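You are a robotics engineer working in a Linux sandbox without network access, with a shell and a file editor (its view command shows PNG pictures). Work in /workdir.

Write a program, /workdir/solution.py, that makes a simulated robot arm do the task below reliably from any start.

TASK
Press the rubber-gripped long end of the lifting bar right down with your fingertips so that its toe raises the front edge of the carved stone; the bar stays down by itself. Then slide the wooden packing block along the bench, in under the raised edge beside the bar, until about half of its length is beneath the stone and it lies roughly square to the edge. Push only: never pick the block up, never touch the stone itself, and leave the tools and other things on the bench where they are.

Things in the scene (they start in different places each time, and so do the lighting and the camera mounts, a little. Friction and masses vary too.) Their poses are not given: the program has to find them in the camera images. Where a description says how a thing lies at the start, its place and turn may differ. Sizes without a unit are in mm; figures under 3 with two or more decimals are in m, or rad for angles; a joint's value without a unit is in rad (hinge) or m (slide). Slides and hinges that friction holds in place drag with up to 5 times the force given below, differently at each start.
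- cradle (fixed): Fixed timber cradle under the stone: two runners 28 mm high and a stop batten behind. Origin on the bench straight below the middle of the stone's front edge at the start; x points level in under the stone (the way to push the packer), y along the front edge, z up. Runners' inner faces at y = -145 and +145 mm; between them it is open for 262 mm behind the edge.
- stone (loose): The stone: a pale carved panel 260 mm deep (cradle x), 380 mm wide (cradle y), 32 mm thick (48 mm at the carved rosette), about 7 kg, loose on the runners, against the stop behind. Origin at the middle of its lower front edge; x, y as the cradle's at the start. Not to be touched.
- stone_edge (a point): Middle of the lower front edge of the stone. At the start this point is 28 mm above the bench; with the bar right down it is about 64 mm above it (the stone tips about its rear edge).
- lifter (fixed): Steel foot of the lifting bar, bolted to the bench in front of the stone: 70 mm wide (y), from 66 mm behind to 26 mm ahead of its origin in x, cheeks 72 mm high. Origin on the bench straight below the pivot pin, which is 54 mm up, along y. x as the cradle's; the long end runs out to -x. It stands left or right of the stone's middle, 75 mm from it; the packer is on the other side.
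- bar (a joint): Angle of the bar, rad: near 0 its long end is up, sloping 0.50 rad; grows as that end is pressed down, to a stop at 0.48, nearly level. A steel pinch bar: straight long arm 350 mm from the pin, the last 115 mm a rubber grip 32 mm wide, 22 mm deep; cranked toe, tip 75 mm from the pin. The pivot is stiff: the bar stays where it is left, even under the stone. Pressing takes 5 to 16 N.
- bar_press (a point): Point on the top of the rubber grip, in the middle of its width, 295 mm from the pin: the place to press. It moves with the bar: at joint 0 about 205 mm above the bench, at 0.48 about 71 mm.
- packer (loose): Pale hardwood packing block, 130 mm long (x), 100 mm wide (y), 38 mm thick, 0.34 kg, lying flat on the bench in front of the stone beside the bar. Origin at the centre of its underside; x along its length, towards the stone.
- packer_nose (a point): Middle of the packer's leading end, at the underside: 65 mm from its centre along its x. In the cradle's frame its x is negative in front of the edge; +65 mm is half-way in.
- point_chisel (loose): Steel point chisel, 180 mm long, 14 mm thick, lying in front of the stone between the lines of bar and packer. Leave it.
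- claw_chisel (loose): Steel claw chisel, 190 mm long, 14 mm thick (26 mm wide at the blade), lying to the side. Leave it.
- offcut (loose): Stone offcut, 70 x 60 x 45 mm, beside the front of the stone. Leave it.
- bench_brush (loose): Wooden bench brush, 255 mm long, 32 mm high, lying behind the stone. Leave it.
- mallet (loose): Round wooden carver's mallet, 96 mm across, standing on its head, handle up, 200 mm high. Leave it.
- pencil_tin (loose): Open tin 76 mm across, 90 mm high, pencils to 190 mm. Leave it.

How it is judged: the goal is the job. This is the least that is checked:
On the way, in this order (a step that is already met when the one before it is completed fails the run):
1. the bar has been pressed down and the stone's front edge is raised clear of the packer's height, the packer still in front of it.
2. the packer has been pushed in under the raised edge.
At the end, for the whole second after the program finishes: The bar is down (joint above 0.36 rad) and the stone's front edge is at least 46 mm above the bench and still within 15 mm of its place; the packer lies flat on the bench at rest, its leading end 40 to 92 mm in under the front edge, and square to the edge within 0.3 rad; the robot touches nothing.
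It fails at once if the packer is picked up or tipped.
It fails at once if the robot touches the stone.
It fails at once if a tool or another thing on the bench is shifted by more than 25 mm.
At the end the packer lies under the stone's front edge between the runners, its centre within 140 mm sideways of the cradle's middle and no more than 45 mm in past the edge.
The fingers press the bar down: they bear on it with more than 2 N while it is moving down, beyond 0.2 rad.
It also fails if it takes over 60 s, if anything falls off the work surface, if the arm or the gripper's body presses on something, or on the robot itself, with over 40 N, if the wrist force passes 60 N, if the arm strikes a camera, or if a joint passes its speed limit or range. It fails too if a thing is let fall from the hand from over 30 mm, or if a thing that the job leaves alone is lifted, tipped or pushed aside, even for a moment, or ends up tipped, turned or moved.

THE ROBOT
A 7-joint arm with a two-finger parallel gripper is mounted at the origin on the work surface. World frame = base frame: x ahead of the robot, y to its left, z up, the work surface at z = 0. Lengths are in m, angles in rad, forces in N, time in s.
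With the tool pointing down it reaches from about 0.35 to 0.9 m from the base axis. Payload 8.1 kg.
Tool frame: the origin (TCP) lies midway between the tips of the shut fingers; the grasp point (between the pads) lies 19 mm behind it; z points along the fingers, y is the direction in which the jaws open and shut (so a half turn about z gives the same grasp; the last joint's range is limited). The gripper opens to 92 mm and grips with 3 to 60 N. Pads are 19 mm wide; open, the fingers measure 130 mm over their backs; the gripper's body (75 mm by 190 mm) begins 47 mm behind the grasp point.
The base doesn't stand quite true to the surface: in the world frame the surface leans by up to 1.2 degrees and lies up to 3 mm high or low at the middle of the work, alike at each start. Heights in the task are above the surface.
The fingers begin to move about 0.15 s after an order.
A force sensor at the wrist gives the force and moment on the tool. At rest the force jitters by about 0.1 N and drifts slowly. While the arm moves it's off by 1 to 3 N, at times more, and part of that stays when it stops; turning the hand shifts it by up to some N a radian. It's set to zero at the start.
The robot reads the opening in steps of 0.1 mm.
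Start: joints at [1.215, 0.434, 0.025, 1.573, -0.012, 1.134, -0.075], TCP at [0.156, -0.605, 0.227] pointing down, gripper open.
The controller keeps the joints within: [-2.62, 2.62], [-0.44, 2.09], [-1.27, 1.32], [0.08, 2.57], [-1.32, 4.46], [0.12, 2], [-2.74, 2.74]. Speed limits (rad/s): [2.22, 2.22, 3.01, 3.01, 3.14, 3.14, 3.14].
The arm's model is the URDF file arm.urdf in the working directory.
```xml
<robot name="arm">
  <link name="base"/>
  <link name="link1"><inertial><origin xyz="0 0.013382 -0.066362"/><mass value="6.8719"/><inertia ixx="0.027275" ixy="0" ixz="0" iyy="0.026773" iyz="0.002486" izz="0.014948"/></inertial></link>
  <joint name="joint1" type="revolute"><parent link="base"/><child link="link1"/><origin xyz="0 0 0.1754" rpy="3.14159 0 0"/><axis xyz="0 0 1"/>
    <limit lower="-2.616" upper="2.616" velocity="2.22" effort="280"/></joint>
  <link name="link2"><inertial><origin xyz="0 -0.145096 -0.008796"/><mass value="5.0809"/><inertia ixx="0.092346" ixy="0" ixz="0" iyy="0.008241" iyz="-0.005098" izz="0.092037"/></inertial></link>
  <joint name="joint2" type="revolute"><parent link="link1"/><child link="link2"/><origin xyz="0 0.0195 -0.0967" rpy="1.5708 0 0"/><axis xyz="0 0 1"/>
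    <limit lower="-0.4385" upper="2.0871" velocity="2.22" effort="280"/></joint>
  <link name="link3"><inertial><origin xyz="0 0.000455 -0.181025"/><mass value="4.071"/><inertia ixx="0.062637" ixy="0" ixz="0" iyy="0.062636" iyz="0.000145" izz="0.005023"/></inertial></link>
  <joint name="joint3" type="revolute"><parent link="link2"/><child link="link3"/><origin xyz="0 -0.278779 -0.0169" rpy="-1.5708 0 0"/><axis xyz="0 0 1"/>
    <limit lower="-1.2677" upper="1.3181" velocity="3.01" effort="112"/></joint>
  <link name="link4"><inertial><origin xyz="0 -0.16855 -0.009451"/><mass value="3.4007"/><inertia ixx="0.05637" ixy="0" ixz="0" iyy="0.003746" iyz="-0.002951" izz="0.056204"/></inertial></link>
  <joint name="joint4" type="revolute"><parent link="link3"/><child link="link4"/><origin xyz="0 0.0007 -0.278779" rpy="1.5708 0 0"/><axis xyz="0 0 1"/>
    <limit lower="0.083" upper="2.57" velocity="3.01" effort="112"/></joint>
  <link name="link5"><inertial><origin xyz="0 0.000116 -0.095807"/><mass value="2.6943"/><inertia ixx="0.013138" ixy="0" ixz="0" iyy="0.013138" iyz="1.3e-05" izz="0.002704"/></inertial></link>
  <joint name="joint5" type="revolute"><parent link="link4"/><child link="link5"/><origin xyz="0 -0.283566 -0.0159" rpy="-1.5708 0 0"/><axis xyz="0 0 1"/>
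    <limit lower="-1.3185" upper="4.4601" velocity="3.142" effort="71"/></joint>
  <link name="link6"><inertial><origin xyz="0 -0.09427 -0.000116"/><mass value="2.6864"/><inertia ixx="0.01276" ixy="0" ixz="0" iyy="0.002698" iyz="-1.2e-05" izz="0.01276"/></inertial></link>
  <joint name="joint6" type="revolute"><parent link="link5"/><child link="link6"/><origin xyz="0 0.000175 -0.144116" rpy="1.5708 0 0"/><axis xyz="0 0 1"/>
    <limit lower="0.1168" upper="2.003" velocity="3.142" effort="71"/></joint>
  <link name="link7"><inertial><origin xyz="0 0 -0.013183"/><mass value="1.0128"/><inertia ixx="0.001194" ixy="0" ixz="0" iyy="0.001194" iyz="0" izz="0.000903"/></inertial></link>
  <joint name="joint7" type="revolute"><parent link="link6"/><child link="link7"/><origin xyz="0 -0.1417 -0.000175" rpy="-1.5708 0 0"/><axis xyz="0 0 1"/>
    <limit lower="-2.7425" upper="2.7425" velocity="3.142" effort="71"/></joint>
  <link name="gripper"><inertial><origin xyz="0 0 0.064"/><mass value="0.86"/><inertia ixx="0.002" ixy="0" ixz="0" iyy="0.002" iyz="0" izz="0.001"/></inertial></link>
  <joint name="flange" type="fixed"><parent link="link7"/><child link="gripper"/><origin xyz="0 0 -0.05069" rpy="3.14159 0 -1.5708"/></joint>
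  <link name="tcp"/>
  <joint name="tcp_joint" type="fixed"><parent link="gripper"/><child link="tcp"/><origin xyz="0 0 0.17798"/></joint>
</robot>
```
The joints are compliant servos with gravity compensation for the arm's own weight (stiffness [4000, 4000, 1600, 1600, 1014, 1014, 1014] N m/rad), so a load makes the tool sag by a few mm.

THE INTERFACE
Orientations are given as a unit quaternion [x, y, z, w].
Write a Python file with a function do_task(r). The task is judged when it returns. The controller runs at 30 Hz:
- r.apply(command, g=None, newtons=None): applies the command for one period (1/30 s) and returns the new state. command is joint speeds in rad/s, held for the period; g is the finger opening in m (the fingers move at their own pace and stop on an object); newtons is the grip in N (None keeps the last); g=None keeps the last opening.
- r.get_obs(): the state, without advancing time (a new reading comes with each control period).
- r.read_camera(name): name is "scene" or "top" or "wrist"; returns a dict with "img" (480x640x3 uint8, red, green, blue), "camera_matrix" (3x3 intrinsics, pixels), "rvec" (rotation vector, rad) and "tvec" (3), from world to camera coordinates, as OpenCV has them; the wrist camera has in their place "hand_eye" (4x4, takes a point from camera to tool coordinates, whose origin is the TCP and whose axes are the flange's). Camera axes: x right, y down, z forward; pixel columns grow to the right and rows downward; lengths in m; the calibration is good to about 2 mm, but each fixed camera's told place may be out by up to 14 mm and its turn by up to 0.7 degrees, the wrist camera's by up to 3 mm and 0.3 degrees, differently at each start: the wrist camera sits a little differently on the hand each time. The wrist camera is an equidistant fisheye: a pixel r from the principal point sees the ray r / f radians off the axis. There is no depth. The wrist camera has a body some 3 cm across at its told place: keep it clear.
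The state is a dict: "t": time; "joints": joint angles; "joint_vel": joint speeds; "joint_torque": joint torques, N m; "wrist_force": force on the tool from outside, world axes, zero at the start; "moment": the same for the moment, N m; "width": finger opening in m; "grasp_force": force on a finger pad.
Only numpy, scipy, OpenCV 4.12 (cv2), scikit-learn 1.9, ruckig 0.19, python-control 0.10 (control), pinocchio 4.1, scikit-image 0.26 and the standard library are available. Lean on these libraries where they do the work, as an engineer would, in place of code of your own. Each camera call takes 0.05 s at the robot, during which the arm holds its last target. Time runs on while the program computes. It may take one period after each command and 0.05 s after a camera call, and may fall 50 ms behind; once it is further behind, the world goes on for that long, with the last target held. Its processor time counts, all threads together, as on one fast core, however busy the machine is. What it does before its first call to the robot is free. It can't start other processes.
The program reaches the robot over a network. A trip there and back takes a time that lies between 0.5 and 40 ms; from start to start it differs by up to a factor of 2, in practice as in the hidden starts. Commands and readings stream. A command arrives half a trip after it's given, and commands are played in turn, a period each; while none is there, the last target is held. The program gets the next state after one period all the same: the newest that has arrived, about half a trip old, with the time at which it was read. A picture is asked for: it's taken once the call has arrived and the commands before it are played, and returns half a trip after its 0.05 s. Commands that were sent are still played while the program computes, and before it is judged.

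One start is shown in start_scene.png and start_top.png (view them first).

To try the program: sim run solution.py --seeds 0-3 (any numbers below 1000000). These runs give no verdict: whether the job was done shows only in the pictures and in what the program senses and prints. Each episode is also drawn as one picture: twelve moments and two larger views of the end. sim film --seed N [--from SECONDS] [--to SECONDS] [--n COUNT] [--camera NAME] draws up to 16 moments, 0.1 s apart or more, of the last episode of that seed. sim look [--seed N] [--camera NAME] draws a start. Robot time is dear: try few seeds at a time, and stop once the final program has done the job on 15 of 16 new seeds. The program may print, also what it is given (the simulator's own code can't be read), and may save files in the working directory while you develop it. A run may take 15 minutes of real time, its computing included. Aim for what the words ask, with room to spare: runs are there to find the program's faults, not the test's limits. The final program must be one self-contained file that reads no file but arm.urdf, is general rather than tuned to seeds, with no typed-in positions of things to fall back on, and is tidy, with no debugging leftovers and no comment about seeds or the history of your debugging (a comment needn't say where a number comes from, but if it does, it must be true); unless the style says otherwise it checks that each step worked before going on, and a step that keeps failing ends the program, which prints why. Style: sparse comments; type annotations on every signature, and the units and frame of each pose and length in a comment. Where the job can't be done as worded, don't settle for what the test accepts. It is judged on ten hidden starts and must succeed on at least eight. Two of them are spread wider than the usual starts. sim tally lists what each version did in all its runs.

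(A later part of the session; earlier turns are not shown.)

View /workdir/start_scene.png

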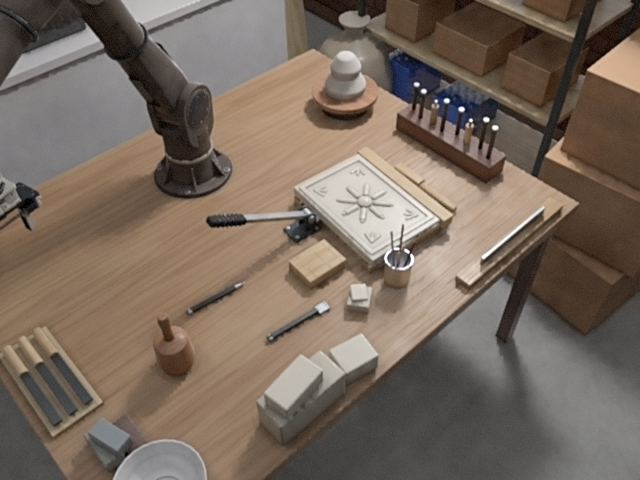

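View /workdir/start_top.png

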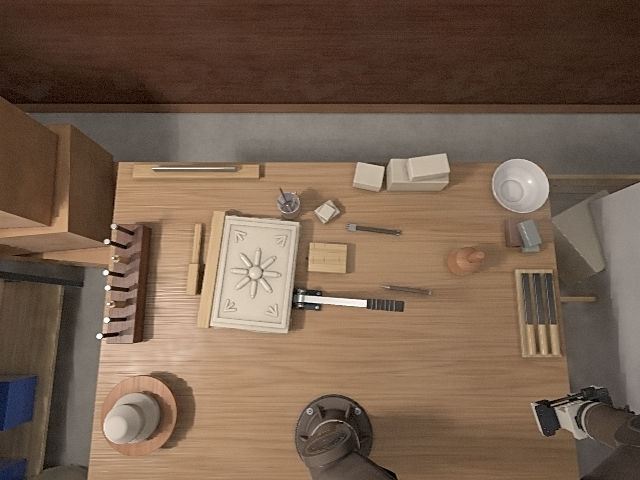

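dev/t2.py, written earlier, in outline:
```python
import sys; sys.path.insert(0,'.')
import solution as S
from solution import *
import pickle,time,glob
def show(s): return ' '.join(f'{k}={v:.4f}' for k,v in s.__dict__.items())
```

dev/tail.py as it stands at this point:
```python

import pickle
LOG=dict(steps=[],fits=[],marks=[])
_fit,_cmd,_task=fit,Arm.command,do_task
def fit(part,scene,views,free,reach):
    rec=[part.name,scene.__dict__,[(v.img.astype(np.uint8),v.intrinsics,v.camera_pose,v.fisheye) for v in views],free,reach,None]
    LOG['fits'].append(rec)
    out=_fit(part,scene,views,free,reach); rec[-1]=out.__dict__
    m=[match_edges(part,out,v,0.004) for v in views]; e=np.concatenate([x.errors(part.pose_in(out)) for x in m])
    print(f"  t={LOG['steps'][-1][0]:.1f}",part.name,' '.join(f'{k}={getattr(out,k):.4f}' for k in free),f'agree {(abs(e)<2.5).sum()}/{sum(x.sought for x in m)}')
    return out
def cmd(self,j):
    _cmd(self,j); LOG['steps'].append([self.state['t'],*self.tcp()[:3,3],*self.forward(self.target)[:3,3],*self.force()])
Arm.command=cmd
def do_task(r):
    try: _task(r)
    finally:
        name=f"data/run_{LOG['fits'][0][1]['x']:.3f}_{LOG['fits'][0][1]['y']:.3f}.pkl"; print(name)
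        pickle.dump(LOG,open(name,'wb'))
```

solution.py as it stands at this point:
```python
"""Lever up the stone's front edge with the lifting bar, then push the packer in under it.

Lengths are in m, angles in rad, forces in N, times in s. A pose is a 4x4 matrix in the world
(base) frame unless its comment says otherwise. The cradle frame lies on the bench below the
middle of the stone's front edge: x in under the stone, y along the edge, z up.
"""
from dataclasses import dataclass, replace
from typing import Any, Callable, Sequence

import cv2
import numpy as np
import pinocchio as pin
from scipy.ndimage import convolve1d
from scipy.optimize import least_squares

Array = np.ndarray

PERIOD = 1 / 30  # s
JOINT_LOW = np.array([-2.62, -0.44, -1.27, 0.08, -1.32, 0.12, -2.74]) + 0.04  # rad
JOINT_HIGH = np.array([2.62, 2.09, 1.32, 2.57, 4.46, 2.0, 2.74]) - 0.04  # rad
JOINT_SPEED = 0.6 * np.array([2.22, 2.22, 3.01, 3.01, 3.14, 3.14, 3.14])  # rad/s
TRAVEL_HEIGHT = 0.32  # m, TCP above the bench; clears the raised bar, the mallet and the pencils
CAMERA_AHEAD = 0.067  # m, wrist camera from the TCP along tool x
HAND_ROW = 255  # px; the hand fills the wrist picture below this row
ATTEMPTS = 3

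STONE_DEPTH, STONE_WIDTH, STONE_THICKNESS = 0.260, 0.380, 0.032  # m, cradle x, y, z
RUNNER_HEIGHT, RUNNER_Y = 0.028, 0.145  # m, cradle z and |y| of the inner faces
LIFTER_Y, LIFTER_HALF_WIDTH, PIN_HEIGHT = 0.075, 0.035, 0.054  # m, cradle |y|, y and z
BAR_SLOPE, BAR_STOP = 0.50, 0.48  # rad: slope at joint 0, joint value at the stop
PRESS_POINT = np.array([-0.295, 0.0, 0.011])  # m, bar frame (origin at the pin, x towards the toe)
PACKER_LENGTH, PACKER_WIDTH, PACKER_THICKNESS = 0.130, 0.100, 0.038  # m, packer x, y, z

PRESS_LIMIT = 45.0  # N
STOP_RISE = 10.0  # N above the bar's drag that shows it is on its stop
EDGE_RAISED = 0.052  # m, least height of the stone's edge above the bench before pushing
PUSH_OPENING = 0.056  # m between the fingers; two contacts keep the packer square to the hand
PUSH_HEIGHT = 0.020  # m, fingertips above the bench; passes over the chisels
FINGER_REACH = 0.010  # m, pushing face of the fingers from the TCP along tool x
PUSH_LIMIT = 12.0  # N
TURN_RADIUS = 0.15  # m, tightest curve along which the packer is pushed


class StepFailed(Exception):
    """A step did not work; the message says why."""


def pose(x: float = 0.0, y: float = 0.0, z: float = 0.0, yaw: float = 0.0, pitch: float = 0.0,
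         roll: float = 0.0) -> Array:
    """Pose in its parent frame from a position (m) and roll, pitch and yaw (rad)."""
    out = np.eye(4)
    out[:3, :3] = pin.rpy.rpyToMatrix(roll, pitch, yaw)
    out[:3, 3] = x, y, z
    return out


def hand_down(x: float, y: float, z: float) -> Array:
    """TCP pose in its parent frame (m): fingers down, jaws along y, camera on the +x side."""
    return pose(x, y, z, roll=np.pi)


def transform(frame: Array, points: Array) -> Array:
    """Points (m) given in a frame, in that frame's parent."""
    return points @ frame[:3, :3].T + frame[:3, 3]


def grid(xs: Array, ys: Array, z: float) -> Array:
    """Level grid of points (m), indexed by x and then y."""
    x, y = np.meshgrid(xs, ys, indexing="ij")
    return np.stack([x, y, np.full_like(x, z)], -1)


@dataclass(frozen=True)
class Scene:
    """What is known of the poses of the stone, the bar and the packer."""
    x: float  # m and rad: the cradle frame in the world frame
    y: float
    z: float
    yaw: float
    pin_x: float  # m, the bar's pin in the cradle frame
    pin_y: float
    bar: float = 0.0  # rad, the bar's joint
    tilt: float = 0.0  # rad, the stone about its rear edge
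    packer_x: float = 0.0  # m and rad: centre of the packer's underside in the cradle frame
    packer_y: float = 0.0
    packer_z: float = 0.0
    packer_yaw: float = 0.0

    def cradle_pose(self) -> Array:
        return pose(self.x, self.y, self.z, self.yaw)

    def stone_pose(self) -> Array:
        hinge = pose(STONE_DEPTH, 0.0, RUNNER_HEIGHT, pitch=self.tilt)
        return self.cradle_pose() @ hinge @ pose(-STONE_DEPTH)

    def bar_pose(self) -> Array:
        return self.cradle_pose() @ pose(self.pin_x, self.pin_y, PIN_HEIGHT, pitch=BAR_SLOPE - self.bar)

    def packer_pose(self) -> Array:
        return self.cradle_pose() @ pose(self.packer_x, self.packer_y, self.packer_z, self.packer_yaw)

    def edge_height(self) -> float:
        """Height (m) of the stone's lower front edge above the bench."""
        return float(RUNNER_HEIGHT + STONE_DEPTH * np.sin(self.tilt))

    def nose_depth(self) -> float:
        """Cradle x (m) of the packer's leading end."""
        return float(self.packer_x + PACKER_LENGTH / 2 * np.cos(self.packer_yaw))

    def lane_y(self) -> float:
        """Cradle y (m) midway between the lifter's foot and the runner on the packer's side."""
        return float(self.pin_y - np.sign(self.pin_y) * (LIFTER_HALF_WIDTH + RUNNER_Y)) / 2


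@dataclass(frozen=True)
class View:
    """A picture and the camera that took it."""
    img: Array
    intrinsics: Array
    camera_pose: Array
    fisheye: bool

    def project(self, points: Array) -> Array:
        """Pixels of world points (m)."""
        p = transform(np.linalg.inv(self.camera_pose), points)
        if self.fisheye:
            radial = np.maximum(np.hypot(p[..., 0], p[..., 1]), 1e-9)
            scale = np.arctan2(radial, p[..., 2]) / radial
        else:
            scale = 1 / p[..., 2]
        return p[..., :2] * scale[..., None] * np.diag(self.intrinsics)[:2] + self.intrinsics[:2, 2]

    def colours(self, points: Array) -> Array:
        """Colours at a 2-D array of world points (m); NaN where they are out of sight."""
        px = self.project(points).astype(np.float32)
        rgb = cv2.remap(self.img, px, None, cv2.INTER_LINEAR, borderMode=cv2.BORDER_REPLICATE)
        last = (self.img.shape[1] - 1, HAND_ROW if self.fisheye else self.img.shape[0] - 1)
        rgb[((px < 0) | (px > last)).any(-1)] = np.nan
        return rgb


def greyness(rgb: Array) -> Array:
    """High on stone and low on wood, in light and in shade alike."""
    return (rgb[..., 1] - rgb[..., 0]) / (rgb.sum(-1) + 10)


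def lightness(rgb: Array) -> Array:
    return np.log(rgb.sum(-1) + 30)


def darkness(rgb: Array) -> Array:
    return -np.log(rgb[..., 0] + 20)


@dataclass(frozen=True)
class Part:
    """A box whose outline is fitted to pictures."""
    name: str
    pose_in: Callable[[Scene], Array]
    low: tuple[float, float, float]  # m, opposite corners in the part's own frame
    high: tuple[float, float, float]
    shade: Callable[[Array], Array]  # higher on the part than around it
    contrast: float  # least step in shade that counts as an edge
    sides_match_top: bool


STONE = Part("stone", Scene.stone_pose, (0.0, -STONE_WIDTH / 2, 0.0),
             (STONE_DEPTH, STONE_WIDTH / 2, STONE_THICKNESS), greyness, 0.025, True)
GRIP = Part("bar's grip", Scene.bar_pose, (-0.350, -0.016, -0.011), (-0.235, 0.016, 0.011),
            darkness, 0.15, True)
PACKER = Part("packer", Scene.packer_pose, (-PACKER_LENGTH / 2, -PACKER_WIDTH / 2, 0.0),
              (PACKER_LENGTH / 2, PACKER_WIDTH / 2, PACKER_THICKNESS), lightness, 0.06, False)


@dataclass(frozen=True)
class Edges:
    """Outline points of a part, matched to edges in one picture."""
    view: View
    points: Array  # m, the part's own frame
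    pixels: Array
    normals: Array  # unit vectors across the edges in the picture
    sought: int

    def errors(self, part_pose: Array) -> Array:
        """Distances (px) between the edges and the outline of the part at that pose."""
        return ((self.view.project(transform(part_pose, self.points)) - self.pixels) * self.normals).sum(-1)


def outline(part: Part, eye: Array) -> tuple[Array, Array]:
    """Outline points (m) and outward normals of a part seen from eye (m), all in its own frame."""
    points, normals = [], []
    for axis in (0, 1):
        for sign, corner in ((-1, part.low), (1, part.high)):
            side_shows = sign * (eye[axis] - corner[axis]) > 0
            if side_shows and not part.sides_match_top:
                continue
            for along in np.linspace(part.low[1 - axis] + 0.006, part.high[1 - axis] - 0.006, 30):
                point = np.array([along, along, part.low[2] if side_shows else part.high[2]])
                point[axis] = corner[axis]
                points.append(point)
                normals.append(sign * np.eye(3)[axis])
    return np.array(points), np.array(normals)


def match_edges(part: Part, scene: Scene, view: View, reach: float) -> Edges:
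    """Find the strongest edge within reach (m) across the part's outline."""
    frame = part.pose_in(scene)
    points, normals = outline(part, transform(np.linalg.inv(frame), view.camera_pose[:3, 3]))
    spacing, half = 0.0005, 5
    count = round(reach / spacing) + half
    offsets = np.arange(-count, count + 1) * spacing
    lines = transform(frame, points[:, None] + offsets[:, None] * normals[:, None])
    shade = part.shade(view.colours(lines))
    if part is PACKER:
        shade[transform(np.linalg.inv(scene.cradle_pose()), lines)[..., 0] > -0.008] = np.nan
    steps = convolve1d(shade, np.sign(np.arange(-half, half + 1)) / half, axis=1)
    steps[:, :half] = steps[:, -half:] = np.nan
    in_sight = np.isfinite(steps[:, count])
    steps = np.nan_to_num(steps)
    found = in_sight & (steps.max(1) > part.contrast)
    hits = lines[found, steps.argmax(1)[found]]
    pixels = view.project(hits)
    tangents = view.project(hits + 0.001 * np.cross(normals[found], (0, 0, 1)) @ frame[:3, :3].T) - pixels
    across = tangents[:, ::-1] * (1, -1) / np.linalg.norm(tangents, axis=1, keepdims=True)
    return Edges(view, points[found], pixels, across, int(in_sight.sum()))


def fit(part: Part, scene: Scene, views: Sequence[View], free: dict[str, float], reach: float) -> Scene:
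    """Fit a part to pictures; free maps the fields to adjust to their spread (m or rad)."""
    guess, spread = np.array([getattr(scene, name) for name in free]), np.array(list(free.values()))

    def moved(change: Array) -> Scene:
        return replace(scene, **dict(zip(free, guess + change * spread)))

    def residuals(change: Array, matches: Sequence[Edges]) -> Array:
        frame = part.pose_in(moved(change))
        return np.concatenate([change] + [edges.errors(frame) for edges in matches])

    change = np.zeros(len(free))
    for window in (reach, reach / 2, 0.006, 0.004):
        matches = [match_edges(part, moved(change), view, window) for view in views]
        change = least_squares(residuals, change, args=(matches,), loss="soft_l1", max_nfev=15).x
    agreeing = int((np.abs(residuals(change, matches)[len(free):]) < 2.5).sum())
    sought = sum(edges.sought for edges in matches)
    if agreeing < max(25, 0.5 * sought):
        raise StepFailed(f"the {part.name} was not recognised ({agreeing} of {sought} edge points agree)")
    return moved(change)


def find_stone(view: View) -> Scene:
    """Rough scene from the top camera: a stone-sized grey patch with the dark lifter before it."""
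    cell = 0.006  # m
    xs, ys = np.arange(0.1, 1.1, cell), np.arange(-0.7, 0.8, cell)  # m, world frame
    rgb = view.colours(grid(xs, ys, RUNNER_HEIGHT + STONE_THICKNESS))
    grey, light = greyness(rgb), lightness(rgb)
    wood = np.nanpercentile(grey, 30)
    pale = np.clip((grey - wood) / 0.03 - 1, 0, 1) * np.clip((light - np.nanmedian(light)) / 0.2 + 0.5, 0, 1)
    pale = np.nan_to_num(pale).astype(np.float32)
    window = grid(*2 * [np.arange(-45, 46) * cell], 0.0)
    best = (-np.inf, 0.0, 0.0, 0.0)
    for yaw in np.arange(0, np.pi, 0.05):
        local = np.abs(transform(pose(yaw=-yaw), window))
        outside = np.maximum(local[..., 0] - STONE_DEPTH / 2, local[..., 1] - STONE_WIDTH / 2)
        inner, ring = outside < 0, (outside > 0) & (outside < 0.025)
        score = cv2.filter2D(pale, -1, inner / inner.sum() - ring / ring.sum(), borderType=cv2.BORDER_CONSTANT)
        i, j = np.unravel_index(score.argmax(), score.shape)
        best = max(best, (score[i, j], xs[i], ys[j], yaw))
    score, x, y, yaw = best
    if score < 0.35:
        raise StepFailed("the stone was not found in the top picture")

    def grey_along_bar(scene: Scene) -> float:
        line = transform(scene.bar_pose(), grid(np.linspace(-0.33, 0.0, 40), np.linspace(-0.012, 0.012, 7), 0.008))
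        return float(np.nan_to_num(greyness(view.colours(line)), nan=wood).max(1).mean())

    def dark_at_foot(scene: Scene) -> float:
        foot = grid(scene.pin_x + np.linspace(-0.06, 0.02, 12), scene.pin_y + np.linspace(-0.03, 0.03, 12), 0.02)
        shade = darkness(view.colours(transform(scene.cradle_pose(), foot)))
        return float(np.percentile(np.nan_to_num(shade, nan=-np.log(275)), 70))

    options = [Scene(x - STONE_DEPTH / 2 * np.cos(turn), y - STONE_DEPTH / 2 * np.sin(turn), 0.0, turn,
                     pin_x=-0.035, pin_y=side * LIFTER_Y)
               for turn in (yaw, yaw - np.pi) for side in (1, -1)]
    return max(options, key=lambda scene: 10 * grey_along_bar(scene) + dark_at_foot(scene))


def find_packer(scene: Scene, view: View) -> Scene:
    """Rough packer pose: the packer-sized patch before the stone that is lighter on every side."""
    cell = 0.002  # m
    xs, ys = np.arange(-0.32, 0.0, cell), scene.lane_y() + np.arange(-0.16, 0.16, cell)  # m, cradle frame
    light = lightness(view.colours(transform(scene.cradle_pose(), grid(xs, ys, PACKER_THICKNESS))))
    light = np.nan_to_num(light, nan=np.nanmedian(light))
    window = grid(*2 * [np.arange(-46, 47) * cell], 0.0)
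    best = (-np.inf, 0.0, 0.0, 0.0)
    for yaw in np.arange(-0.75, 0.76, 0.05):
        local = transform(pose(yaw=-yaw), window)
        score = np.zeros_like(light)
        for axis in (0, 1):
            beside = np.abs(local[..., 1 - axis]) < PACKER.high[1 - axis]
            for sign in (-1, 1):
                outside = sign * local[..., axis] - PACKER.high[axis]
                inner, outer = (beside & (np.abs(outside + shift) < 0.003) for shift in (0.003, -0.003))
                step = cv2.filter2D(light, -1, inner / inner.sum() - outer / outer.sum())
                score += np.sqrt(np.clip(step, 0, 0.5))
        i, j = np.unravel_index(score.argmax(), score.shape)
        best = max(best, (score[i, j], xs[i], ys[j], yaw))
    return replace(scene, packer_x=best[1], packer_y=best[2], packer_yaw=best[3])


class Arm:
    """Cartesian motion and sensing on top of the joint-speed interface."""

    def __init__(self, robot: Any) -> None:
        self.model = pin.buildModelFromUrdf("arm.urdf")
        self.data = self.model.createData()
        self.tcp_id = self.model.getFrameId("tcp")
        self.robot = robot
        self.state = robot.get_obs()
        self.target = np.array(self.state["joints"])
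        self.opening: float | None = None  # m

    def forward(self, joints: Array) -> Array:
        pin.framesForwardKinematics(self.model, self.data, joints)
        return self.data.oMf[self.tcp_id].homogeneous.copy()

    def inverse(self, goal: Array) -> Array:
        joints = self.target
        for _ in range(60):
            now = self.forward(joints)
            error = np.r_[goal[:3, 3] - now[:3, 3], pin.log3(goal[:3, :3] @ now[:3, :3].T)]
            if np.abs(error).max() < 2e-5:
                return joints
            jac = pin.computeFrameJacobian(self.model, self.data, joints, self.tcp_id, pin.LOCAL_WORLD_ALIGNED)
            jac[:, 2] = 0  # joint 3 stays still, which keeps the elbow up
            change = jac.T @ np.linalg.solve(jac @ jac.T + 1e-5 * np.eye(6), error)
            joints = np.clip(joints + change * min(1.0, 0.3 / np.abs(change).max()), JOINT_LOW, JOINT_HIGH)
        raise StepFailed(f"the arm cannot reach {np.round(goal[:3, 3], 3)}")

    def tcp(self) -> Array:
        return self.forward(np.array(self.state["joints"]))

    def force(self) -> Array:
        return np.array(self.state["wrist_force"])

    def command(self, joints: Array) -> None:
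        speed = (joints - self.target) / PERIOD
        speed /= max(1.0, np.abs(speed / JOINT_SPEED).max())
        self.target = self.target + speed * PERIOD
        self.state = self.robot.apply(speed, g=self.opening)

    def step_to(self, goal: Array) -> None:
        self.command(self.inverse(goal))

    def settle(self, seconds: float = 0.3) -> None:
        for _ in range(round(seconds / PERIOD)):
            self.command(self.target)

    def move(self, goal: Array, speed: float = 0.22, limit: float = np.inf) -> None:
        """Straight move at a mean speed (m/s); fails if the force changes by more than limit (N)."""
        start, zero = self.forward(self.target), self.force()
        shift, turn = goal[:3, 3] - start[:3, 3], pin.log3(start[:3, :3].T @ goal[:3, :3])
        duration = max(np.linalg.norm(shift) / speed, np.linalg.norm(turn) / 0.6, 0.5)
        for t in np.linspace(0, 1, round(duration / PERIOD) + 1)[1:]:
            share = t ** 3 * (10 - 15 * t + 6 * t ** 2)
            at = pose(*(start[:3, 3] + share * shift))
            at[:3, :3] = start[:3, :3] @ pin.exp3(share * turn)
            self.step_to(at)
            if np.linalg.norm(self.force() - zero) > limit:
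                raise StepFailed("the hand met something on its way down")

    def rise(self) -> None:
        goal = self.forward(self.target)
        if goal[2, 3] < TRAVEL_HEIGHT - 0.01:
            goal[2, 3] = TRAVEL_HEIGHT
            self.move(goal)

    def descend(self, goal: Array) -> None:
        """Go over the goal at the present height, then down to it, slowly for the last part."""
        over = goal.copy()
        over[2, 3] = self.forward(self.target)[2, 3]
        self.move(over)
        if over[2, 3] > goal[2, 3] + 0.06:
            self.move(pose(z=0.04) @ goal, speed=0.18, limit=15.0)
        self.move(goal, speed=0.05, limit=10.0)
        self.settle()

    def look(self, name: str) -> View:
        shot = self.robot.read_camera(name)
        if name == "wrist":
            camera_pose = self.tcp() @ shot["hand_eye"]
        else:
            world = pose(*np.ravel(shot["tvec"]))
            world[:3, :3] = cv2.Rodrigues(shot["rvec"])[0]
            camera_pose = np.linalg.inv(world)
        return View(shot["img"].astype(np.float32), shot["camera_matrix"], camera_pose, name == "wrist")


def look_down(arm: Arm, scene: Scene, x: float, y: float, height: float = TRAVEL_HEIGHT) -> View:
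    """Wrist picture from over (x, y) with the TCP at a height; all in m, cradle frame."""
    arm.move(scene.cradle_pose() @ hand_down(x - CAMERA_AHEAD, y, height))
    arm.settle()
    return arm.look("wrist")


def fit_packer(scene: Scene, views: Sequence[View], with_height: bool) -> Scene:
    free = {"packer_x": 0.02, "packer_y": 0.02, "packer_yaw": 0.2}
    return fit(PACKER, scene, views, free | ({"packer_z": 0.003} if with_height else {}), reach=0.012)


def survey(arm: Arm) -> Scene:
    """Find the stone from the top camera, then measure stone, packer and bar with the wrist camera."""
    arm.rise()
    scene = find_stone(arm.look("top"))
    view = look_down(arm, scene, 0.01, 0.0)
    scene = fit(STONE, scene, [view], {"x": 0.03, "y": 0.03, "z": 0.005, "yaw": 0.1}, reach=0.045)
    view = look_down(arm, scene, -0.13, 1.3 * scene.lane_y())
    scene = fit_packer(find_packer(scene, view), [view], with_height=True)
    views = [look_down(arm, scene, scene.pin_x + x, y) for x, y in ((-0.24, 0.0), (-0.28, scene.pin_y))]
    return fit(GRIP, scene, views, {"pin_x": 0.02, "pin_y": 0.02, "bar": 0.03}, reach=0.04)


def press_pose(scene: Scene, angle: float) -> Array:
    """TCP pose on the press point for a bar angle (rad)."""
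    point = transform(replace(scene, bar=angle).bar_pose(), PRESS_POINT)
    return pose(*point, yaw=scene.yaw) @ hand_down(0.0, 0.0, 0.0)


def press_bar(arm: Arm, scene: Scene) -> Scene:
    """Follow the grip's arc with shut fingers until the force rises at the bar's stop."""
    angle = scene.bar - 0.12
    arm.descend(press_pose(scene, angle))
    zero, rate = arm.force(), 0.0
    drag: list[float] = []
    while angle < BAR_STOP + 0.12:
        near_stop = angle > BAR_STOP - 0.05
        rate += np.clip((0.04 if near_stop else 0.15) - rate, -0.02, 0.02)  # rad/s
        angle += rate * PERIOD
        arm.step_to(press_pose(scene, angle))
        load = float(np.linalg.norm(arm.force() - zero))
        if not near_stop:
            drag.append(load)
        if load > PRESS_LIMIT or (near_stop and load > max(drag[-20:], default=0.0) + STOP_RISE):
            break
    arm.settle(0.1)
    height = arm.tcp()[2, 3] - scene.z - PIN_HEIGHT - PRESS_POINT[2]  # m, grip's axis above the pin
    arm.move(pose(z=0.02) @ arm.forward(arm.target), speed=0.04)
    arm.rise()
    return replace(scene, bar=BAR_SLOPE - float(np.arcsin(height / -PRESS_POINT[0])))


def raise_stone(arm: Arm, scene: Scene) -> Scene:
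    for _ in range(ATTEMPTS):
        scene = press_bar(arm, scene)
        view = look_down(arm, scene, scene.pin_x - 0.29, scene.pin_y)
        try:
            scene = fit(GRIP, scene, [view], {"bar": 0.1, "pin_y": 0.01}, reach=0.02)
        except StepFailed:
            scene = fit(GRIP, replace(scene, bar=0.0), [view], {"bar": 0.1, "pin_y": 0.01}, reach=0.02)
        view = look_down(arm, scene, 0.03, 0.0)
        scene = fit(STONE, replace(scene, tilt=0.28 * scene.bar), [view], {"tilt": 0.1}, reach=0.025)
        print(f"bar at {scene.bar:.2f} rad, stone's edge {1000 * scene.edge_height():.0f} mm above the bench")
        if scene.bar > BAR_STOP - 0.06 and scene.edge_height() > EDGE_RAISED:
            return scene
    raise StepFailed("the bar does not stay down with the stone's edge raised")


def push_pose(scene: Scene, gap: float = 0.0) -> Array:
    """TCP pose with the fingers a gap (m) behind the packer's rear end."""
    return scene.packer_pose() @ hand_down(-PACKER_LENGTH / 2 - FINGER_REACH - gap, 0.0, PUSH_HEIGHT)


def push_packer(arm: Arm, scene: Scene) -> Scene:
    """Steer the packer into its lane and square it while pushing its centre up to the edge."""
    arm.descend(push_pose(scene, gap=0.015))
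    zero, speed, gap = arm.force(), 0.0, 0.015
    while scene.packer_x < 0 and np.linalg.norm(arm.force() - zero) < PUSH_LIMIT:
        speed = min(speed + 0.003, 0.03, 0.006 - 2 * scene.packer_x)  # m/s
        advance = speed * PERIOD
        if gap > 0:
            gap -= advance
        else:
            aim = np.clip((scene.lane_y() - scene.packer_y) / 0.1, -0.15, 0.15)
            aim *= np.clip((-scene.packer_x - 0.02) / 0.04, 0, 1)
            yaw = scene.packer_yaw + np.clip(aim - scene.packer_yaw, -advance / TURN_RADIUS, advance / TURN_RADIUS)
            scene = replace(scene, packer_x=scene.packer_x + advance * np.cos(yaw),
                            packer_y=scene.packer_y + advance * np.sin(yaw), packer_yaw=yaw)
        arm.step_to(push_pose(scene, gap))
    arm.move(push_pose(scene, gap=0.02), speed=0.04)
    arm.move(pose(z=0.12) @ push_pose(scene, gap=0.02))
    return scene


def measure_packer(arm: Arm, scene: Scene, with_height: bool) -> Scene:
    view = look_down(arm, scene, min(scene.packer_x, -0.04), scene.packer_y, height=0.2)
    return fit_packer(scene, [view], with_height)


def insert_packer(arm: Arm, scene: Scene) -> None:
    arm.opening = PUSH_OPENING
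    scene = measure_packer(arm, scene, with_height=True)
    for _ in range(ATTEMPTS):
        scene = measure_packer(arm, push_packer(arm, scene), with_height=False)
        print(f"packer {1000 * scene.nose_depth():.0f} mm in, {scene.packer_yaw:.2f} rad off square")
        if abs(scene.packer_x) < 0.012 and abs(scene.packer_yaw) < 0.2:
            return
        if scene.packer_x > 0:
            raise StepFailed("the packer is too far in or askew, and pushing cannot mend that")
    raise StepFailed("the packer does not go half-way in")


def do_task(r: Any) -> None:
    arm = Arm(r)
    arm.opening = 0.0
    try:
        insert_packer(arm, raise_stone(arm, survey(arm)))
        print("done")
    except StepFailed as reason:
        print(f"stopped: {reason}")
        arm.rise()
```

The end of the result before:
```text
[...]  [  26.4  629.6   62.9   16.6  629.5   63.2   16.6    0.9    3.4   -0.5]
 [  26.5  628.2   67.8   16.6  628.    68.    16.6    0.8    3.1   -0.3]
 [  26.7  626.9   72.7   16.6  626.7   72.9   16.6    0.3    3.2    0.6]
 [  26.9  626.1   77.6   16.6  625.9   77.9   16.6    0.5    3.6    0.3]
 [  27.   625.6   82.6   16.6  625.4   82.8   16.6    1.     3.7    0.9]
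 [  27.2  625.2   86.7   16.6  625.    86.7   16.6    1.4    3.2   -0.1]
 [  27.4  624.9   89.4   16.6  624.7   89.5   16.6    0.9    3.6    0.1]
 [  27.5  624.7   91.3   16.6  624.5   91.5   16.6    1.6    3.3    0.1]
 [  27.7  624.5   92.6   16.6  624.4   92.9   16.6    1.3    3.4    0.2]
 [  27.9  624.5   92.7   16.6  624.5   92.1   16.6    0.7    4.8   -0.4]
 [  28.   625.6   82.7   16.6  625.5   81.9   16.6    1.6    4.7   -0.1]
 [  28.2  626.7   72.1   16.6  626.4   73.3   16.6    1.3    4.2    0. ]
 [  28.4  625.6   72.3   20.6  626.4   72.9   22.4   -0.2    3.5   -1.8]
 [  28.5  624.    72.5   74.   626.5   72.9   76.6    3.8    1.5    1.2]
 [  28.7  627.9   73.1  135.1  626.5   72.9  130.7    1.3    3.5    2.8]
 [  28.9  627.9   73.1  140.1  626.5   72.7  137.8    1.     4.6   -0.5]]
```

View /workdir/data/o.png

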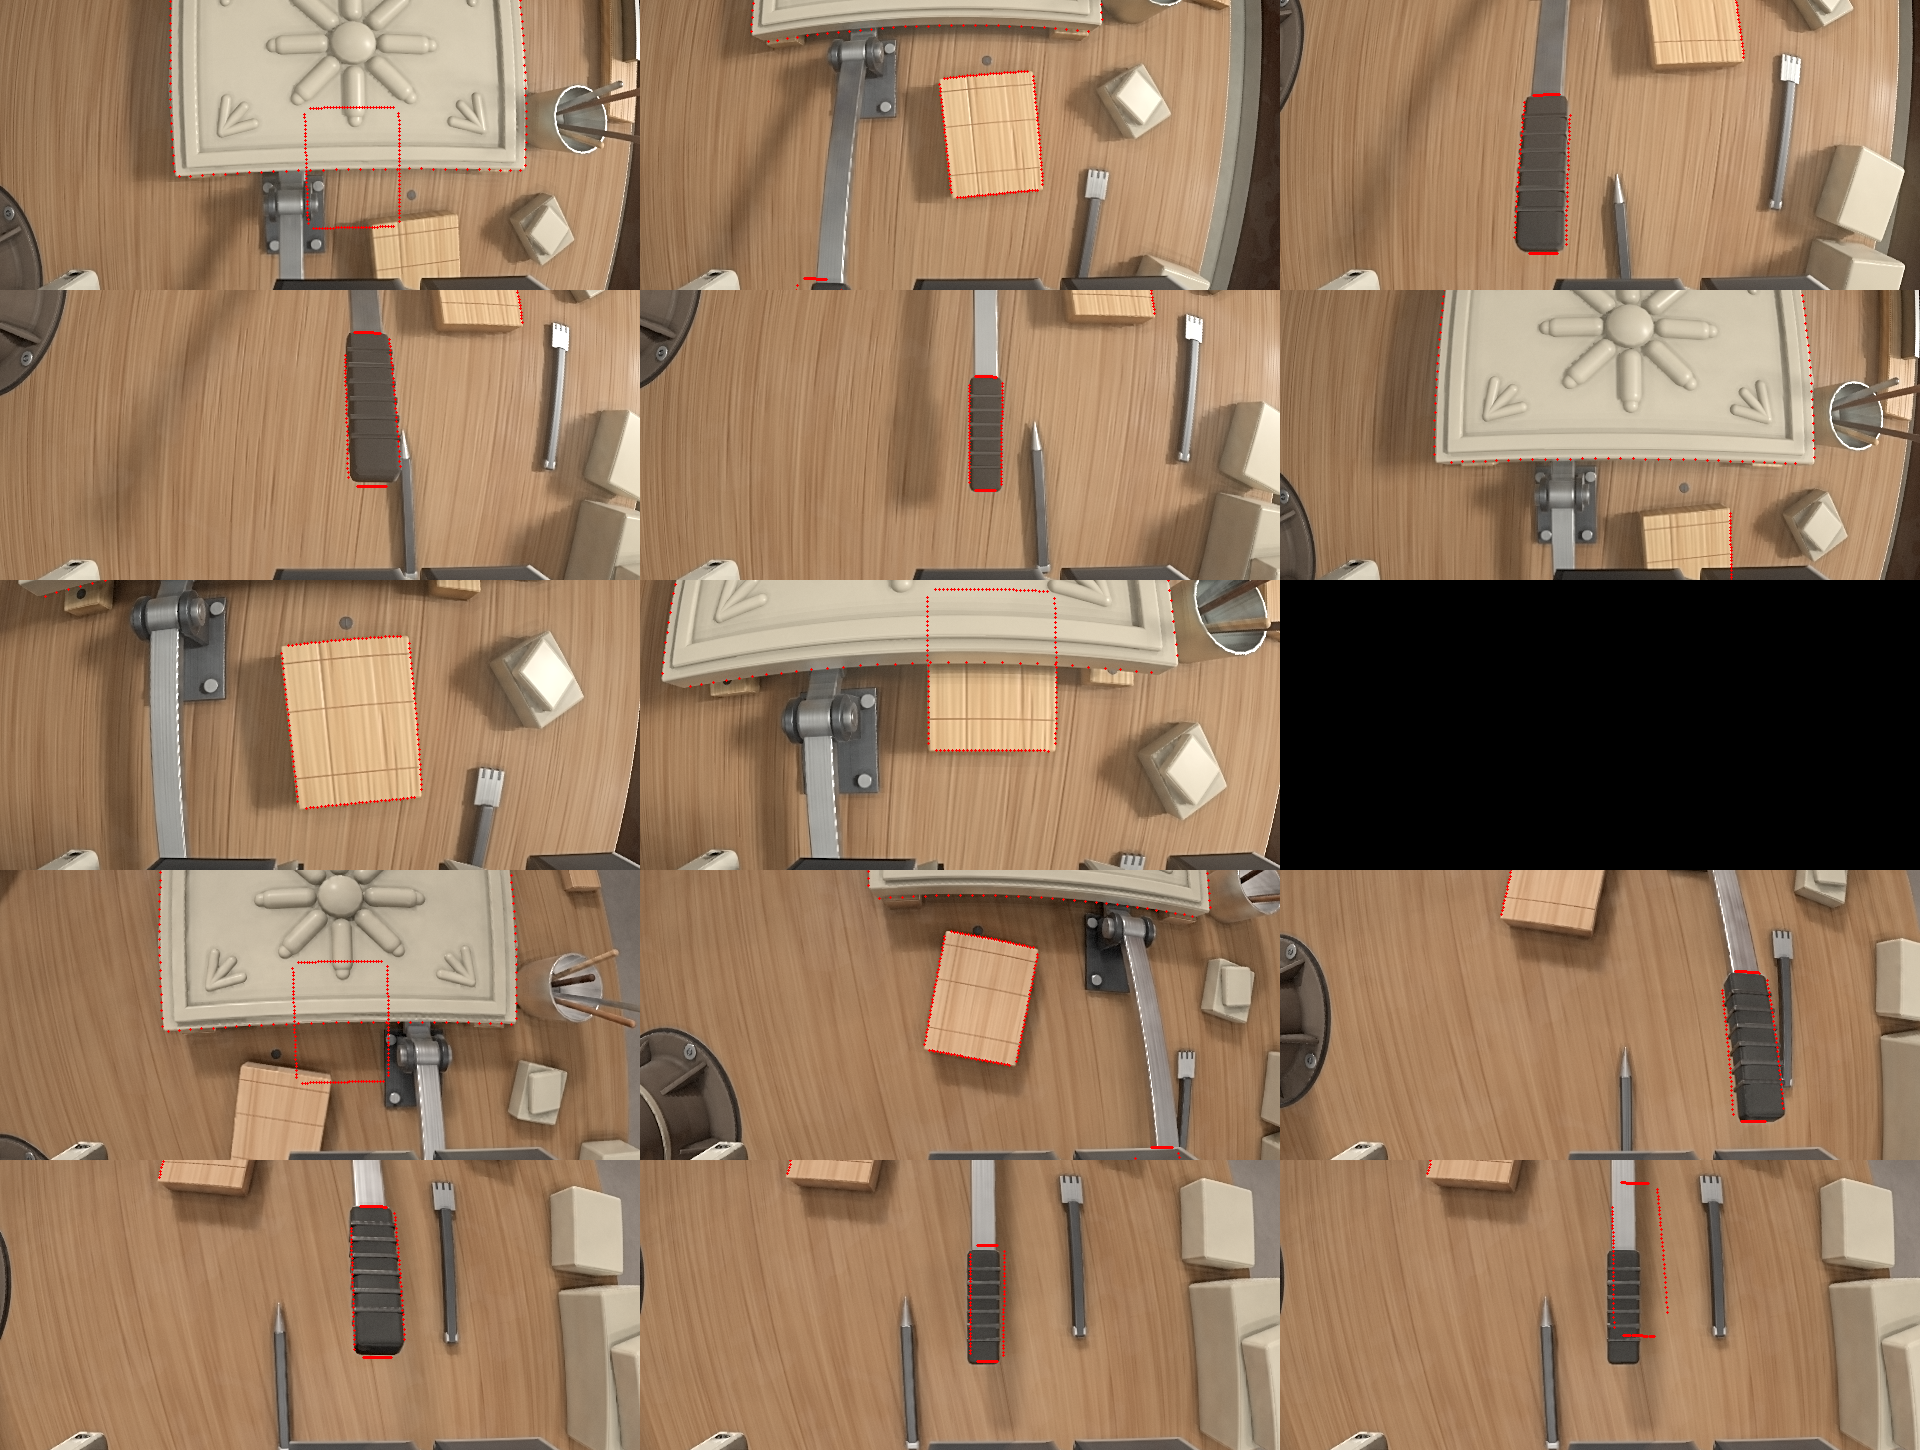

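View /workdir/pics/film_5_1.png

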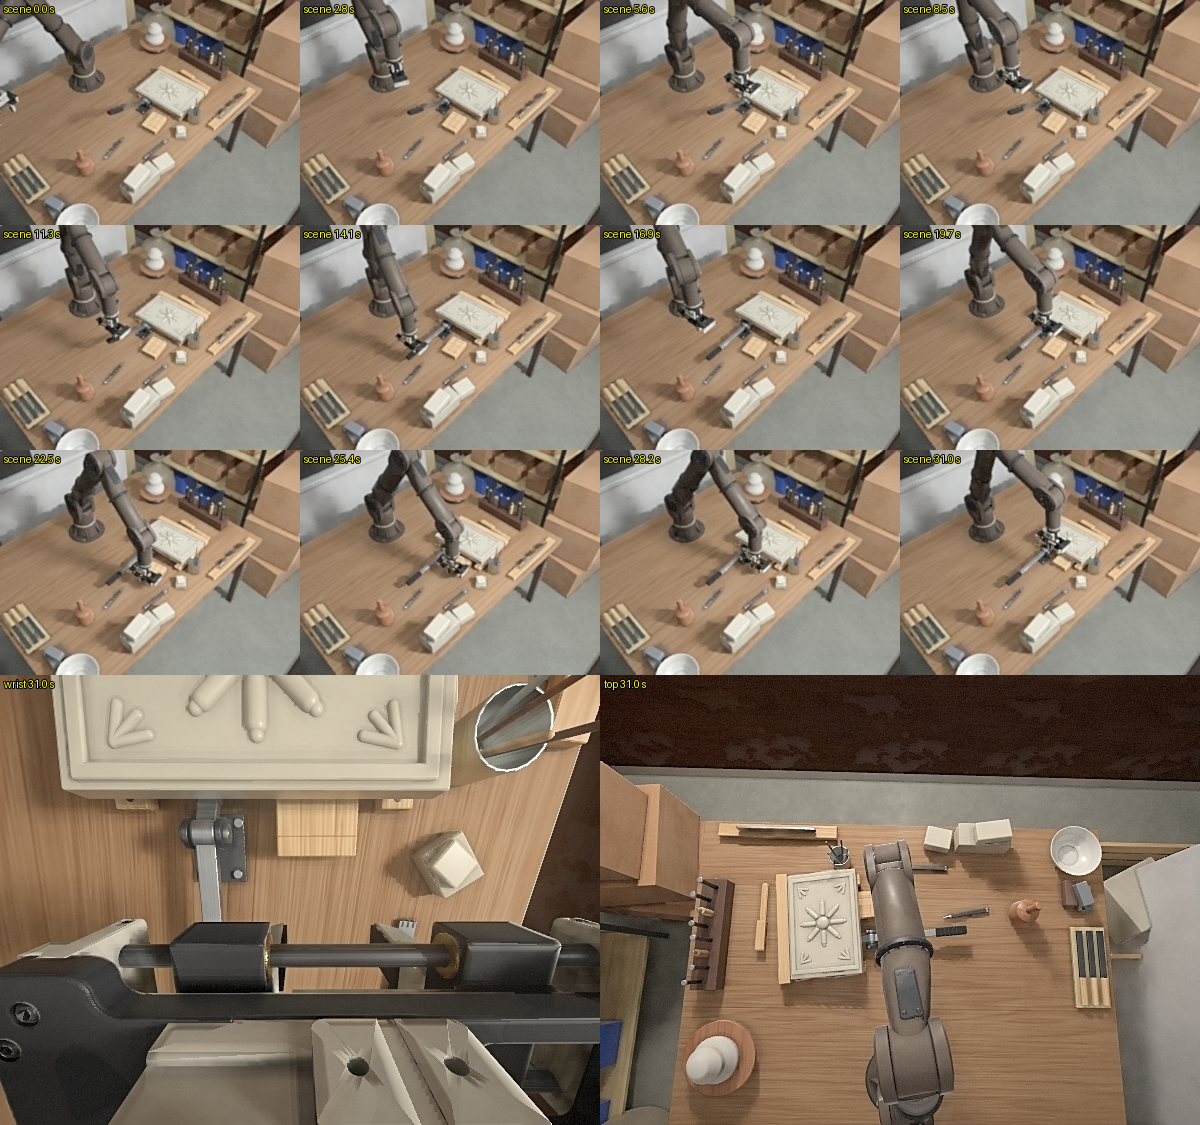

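```bash
cd /workdir; python3 - <<'E'
s=open('solution.py').read()
def rep(a,b):
    global s
    assert s.count(a)==1,a
    s=s.replace(a,b)
def between(a,b,new):
    global s
    i=s.index(a); j=s.index(b,i)
    s=s[:i]+new+s[j:]
rep('''STOP_RISE = 10.0  # N above the bar's drag that shows it is on its stop
''','''USUAL_DRAG = 16.0  # N, most that pressing should take
STOP_RISE = 8.0  # N above the bar's drag that shows it is on its stop
TILT_AT_STOP = 0.14  # rad, the stone's tilt with the bar right down
''')
rep('''GRIP = Part("bar's grip", Scene.bar_pose, (-0.350, -0.016, -0.011), (-0.235, 0.016, 0.011),
            darkness, 0.15, True)''','''GRIP = Part("bar's grip", Scene.bar_pose, (-0.350, -0.016, -0.007), (-0.235, 0.016, 0.007),
            darkness, 0.15, True)  # depth between its rounded edges''')
rep('''            for along in np.linspace(part.low[1 - axis] + 0.006, part.high[1 - axis] - 0.006, 30):''',
'''            for along in np.arange(part.low[1 - axis] + 0.006, part.high[1 - axis] - 0.005, 0.002):''')
rep('''    def lane_y(self)''','''    def under_stone(self, points: Array) -> Array:
        """Which world points (m) lie too far in to be seen from above."""
        return transform(np.linalg.inv(self.cradle_pose()), points)[..., 0] > -0.008

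    def lane_y(self)''')
rep("shade[transform(np.linalg.inv(scene.cradle_pose()), lines)[..., 0] > -0.008] = np.nan","shade[scene.under_stone(lines)] = np.nan")
between("def find_packer","class Arm",'''def find_packer(scene: Scene, view: View) -> Scene:
    """Rough packer pose: the packer-sized patch before the stone that is lighter on every side."""
    cell = 0.002  # m
    xs, ys = np.arange(-0.32, 0.04, cell), scene.lane_y() + np.arange(-0.16, 0.16, cell)  # m, cradle frame
    points = transform(scene.cradle_pose(), grid(xs, ys, PACKER_THICKNESS))
    light = lightness(view.colours(points))
    light[scene.under_stone(points)] = np.nan
    slopes = np.nan_to_num(np.stack(np.gradient(light), -1))
    window = grid(*2 * [np.arange(-46, 47) * cell], 0.0)
    best = (-np.inf, 0.0, 0.0, 0.0)
    for yaw in np.arange(-0.75, 0.76, 0.05):
        local = transform(pose(yaw=-yaw), window)
        score = np.zeros_like(light)
        for axis in (0, 1):
            slope = slopes @ pose(yaw=yaw)[:2, axis]
            beside = np.abs(local[..., 1 - axis]) < PACKER.high[1 - axis]
            for sign in (-1, 1):
                band = beside * np.clip(1 - np.abs(sign * local[..., axis] - PACKER.high[axis]) / 0.006, 0, 1)
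                score += np.sqrt(np.clip(cv2.filter2D(slope, -1, -sign * band / band.sum()), 0, 0.15))
        i, j = np.unravel_index(score.argmax(), score.shape)
        best = max(best, (score[i, j], xs[i], ys[j], yaw))
    return replace(scene, packer_x=best[1], packer_y=best[2], packer_yaw=best[3])


''')
between("def look_down","def press_pose",'''def fit_cradle(scene: Scene, view: View) -> Scene:
    return fit(STONE, scene, view, {"x": 0.03, "y": 0.03, "z": 0.005, "yaw": 0.1}, reach=0.045)


def fit_tilt(scene: Scene, view: View) -> Scene:
    return fit(STONE, replace(scene, tilt=TILT_AT_STOP / 2), view, {"tilt": 0.1}, reach=0.02)


def fit_grip(scene: Scene, view: View) -> Scene:
    return fit(GRIP, scene, view, {"pin_x": 0.005, "pin_y": 0.02, "bar": 0.03}, reach=0.04)


def fit_new_packer(scene: Scene, view: View) -> Scene:
    free = {"packer_x": 0.02, "packer_y": 0.02, "packer_z": 0.003, "packer_yaw": 0.2}
    return fit(PACKER, find_packer(scene, view), view, free, reach=0.012)


def fit_pushed_packer(scene: Scene, view: View) -> Scene:
    free = {"packer_x": 0.02, "packer_y": 0.02, "packer_yaw": 0.2}
    try:
        return fit(PACKER, scene, view, free, reach=0.012)
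    except StepFailed:
        return fit(PACKER, find_packer(scene, view), view, free, reach=0.012)


def measure(arm: Arm, scene: Scene, estimate: Callable[[Scene, View], Scene], x: float, y: float,
            height: float = TRAVEL_HEIGHT) -> Scene:
    """Update the scene from a wrist picture taken over (x, y) at a TCP height; m, cradle frame."""
    for dx, dy in ((0.0, 0.0), (-0.02, 0.02), (0.02, -0.02)):
        arm.move(scene.cradle_pose() @ hand_down(x + dx - CAMERA_AHEAD, y + dy, height))
        arm.settle()
        try:
            return estimate(scene, arm.look("wrist"))
        except StepFailed as error:
            reason = error
    raise reason


def survey(arm: Arm) -> Scene:
    """Find the stone with the top camera, then measure it and the bar with the wrist camera."""
    arm.rise()
    scene = measure(arm, find_stone(arm.look("top")), fit_cradle, 0.01, 0.0)
    scene = measure(arm, scene, fit_new_packer, -0.13, 1.3 * scene.lane_y())
    return measure(arm, scene, fit_grip, scene.pin_x - 0.27, scene.pin_y)


''')
rep("then measure it and the bar with","then measure it, packer and bar with")
between("def press_bar","def push_pose",'''def press_bar(arm: Arm, scene: Scene) -> bool:
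    """Follow the grip's arc with shut fingers; true if the force rose at the bar's stop."""
    angle = scene.bar - 0.12
    arm.descend(press_pose(scene, angle))
    zero, rate, load, drag = arm.force(), 0.0, 0.0, USUAL_DRAG
    near_stop = False
    while angle < BAR_STOP + 0.1 and load < min(drag + STOP_RISE, PRESS_LIMIT):
        near_stop = angle > BAR_STOP - 0.075
        rate += np.clip((0.03 if near_stop else 0.15) - rate, -0.02, 0.02)  # rad/s
        angle += rate * PERIOD
        arm.step_to(press_pose(scene, angle))
        load = float(np.linalg.norm(arm.force() - zero))
        if not near_stop:
            drag = max(drag, load)
    arm.move(pose(z=0.02) @ arm.forward(arm.target), speed=0.04)
    arm.rise()
    return near_stop and load > USUAL_DRAG


def raise_stone(arm: Arm, scene: Scene) -> Scene:
    for _ in range(ATTEMPTS):
        met_stop = press_bar(arm, scene)
        scene = measure(arm, scene, fit_tilt, 0.03, 0.0)
        print(f"stone's edge {1000 * scene.edge_height():.0f} mm above the bench, bar's stop felt: {met_stop}")
        if met_stop and scene.edge_height() > EDGE_RAISED:
            return scene
        scene = replace(scene, bar=BAR_STOP * float(np.clip(scene.tilt / TILT_AT_STOP, 0, 0.9)))
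    raise StepFailed("the bar does not go right down and hold the stone's edge up")


''')
between("def measure_packer","def do_task",'''def insert_packer(arm: Arm, scene: Scene) -> None:
    arm.opening = PUSH_OPENING
    scene = measure(arm, scene, fit_new_packer, scene.packer_x, scene.packer_y, CLOSE_LOOK_HEIGHT)
    for _ in range(ATTEMPTS):
        scene = push_packer(arm, scene)
        scene = measure(arm, scene, fit_pushed_packer, min(scene.packer_x, -0.04), scene.packer_y,
                        CLOSE_LOOK_HEIGHT)
        print(f"packer {1000 * scene.nose_depth():.0f} mm in, {scene.packer_yaw:.2f} rad off square")
        if abs(scene.packer_x) < 0.012 and abs(scene.packer_yaw) < 0.2:
            return
        if scene.packer_x > 0:
            raise StepFailed("the packer is too far in or askew, and pushing cannot mend that")
    raise StepFailed("the packer does not go half-way in")


''')
rep("CAMERA_AHEAD =","CLOSE_LOOK_HEIGHT = 0.22  # m, TCP above the bench once the bar is down\nCAMERA_AHEAD =")
rep("EDGE_RAISED = 0.052","EDGE_RAISED = 0.055")
between("def fit(part","def find_stone",'''def fit(part: Part, scene: Scene, view: View, free: dict[str, float], reach: float) -> Scene:
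    """Fit a part found within reach (m); free maps the fields to adjust to their spread (m or rad)."""
    guess, spread = np.array([getattr(scene, name) for name in free]), np.array(list(free.values()))

    def moved(change: Array) -> Scene:
        return replace(scene, **dict(zip(free, guess + change * spread)))

    def residuals(change: Array, edges: Edges) -> Array:
        return np.r_[change, edges.errors(part.pose_in(moved(change)))]

    change = np.zeros(len(free))
    for window in (reach, reach / 2, 0.006, 0.004):
        edges = match_edges(part, moved(change), view, window)
        change = least_squares(residuals, change, args=(edges,), loss="soft_l1", max_nfev=15).x
    agreeing = int((np.abs(edges.errors(part.pose_in(moved(change)))) < 3).sum())
    if agreeing < max(40, 0.55 * edges.sought):
        raise StepFailed(f"the {part.name} was not recognised ({agreeing} of {edges.sought} edge points agree)")
    return moved(change)


''')
rep("from typing import Any, Callable, Sequence","from typing import Any, Callable")
open('solution.py','w').write(s)
t=open('dev/tail.py').read()
t=t.replace("def fit(part,scene,views,free,reach):\n","def fit(part,scene,view,free,reach):\n    views=[view]\n").replace("_fit(part,scene,views,","_fit(part,scene,view,")
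open('dev/tail.py','w').write(t)
E
cat > dev/t3.py <<'E'
import sys; sys.path[:0]=['.','dev']
from t2 import *
rng=np.random.default_rng(0)
for f in sorted(glob.glob('data/run_*')):
    L=pickle.load(open(f,'rb')); print(f)
    for name,s0,vs,free,reach,s1 in L['fits']:
        if s1 is None: continue
        v=View(vs[-1][0].astype(np.float32),*vs[-1][1:]); s1=Scene(**s1); res=[];bad=0
        if name=='stone' and 'tilt' in free: fn,keys,P,jit=fit_tilt,['tilt'],STONE,{}
        elif name=='stone': fn,keys,P,jit=fit_cradle,['x','y','z','yaw'],STONE,dict(x=.03,y=.03,yaw=.06)
        elif name=='packer': fn,keys,P,jit=(fit_new_packer if 'packer_z' in free else fit_pushed_packer),list(free),PACKER,dict(packer_x=.04,packer_y=.03,packer_yaw=.3)
        elif 'pin_x' in free: fn,keys,P,jit=fit_grip,['pin_x','pin_y','bar'],GRIP,dict(pin_x=.015,pin_y=.03,bar=.05)
        else: continue
        t=time.time();N=3 if fn in(fit_new_packer,fit_tilt) else 12
        for k in range(N):
            try: o=fn(replace(s1,**{a:getattr(s1,a)+rng.uniform(-b,b) for a,b in jit.items()}),v); res.append([getattr(o,a) for a in keys])
            except StepFailed as e: bad+=1
        e=match_edges(P,o,v,.004)
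        print(' ',fn.__name__,'bad',bad,np.mean(res,0),np.ptp(res,axis=0),f'{(abs(e.errors(P.pose_in(o)))<3).sum()}/{e.sought}',f'{(time.time()-t)/N:.2f}s')
E
python3 dev/t3.py
```

```text
data/run_0.542_0.178.pkl
  fit_cradle bad 0 [ 0.552  0.161 -0.001  1.675] [0. 0. 0. 0.] 350/374 0.06s
  fit_new_packer bad 0 [-0.122 -0.075  0.1   -0.003] [0. 0. 0. 0.] 210/210 0.30s
  fit_grip bad 0 [-0.045  0.065 -0.014] [0.106 0.001 0.248] 123/126 0.02s
  fit_tilt bad 0 [0.135] [0.] 329/367 0.04s
  fit_new_packer bad 0 [-0.122 -0.075  0.1   -0.003] [0. 0. 0. 0.] 210/210 0.30s
  fit_pushed_packer bad 0 [ 0.002 -0.065  0.005] [0.    0.    0.001] 95/95 0.24s
data/run_0.558_0.151.pkl
  fit_cradle bad 0 [ 0.553  0.151 -0.     1.375] [0. 0. 0. 0.] 335/356 0.06s
  fit_new_packer bad 0 [-0.116  0.073 -0.186  0.001] [0. 0. 0. 0.] 210/210 0.29s
  fit_grip bad 0 [-0.03  -0.088  0.043] [0.057 0.    0.085] 125/126 0.02s
```

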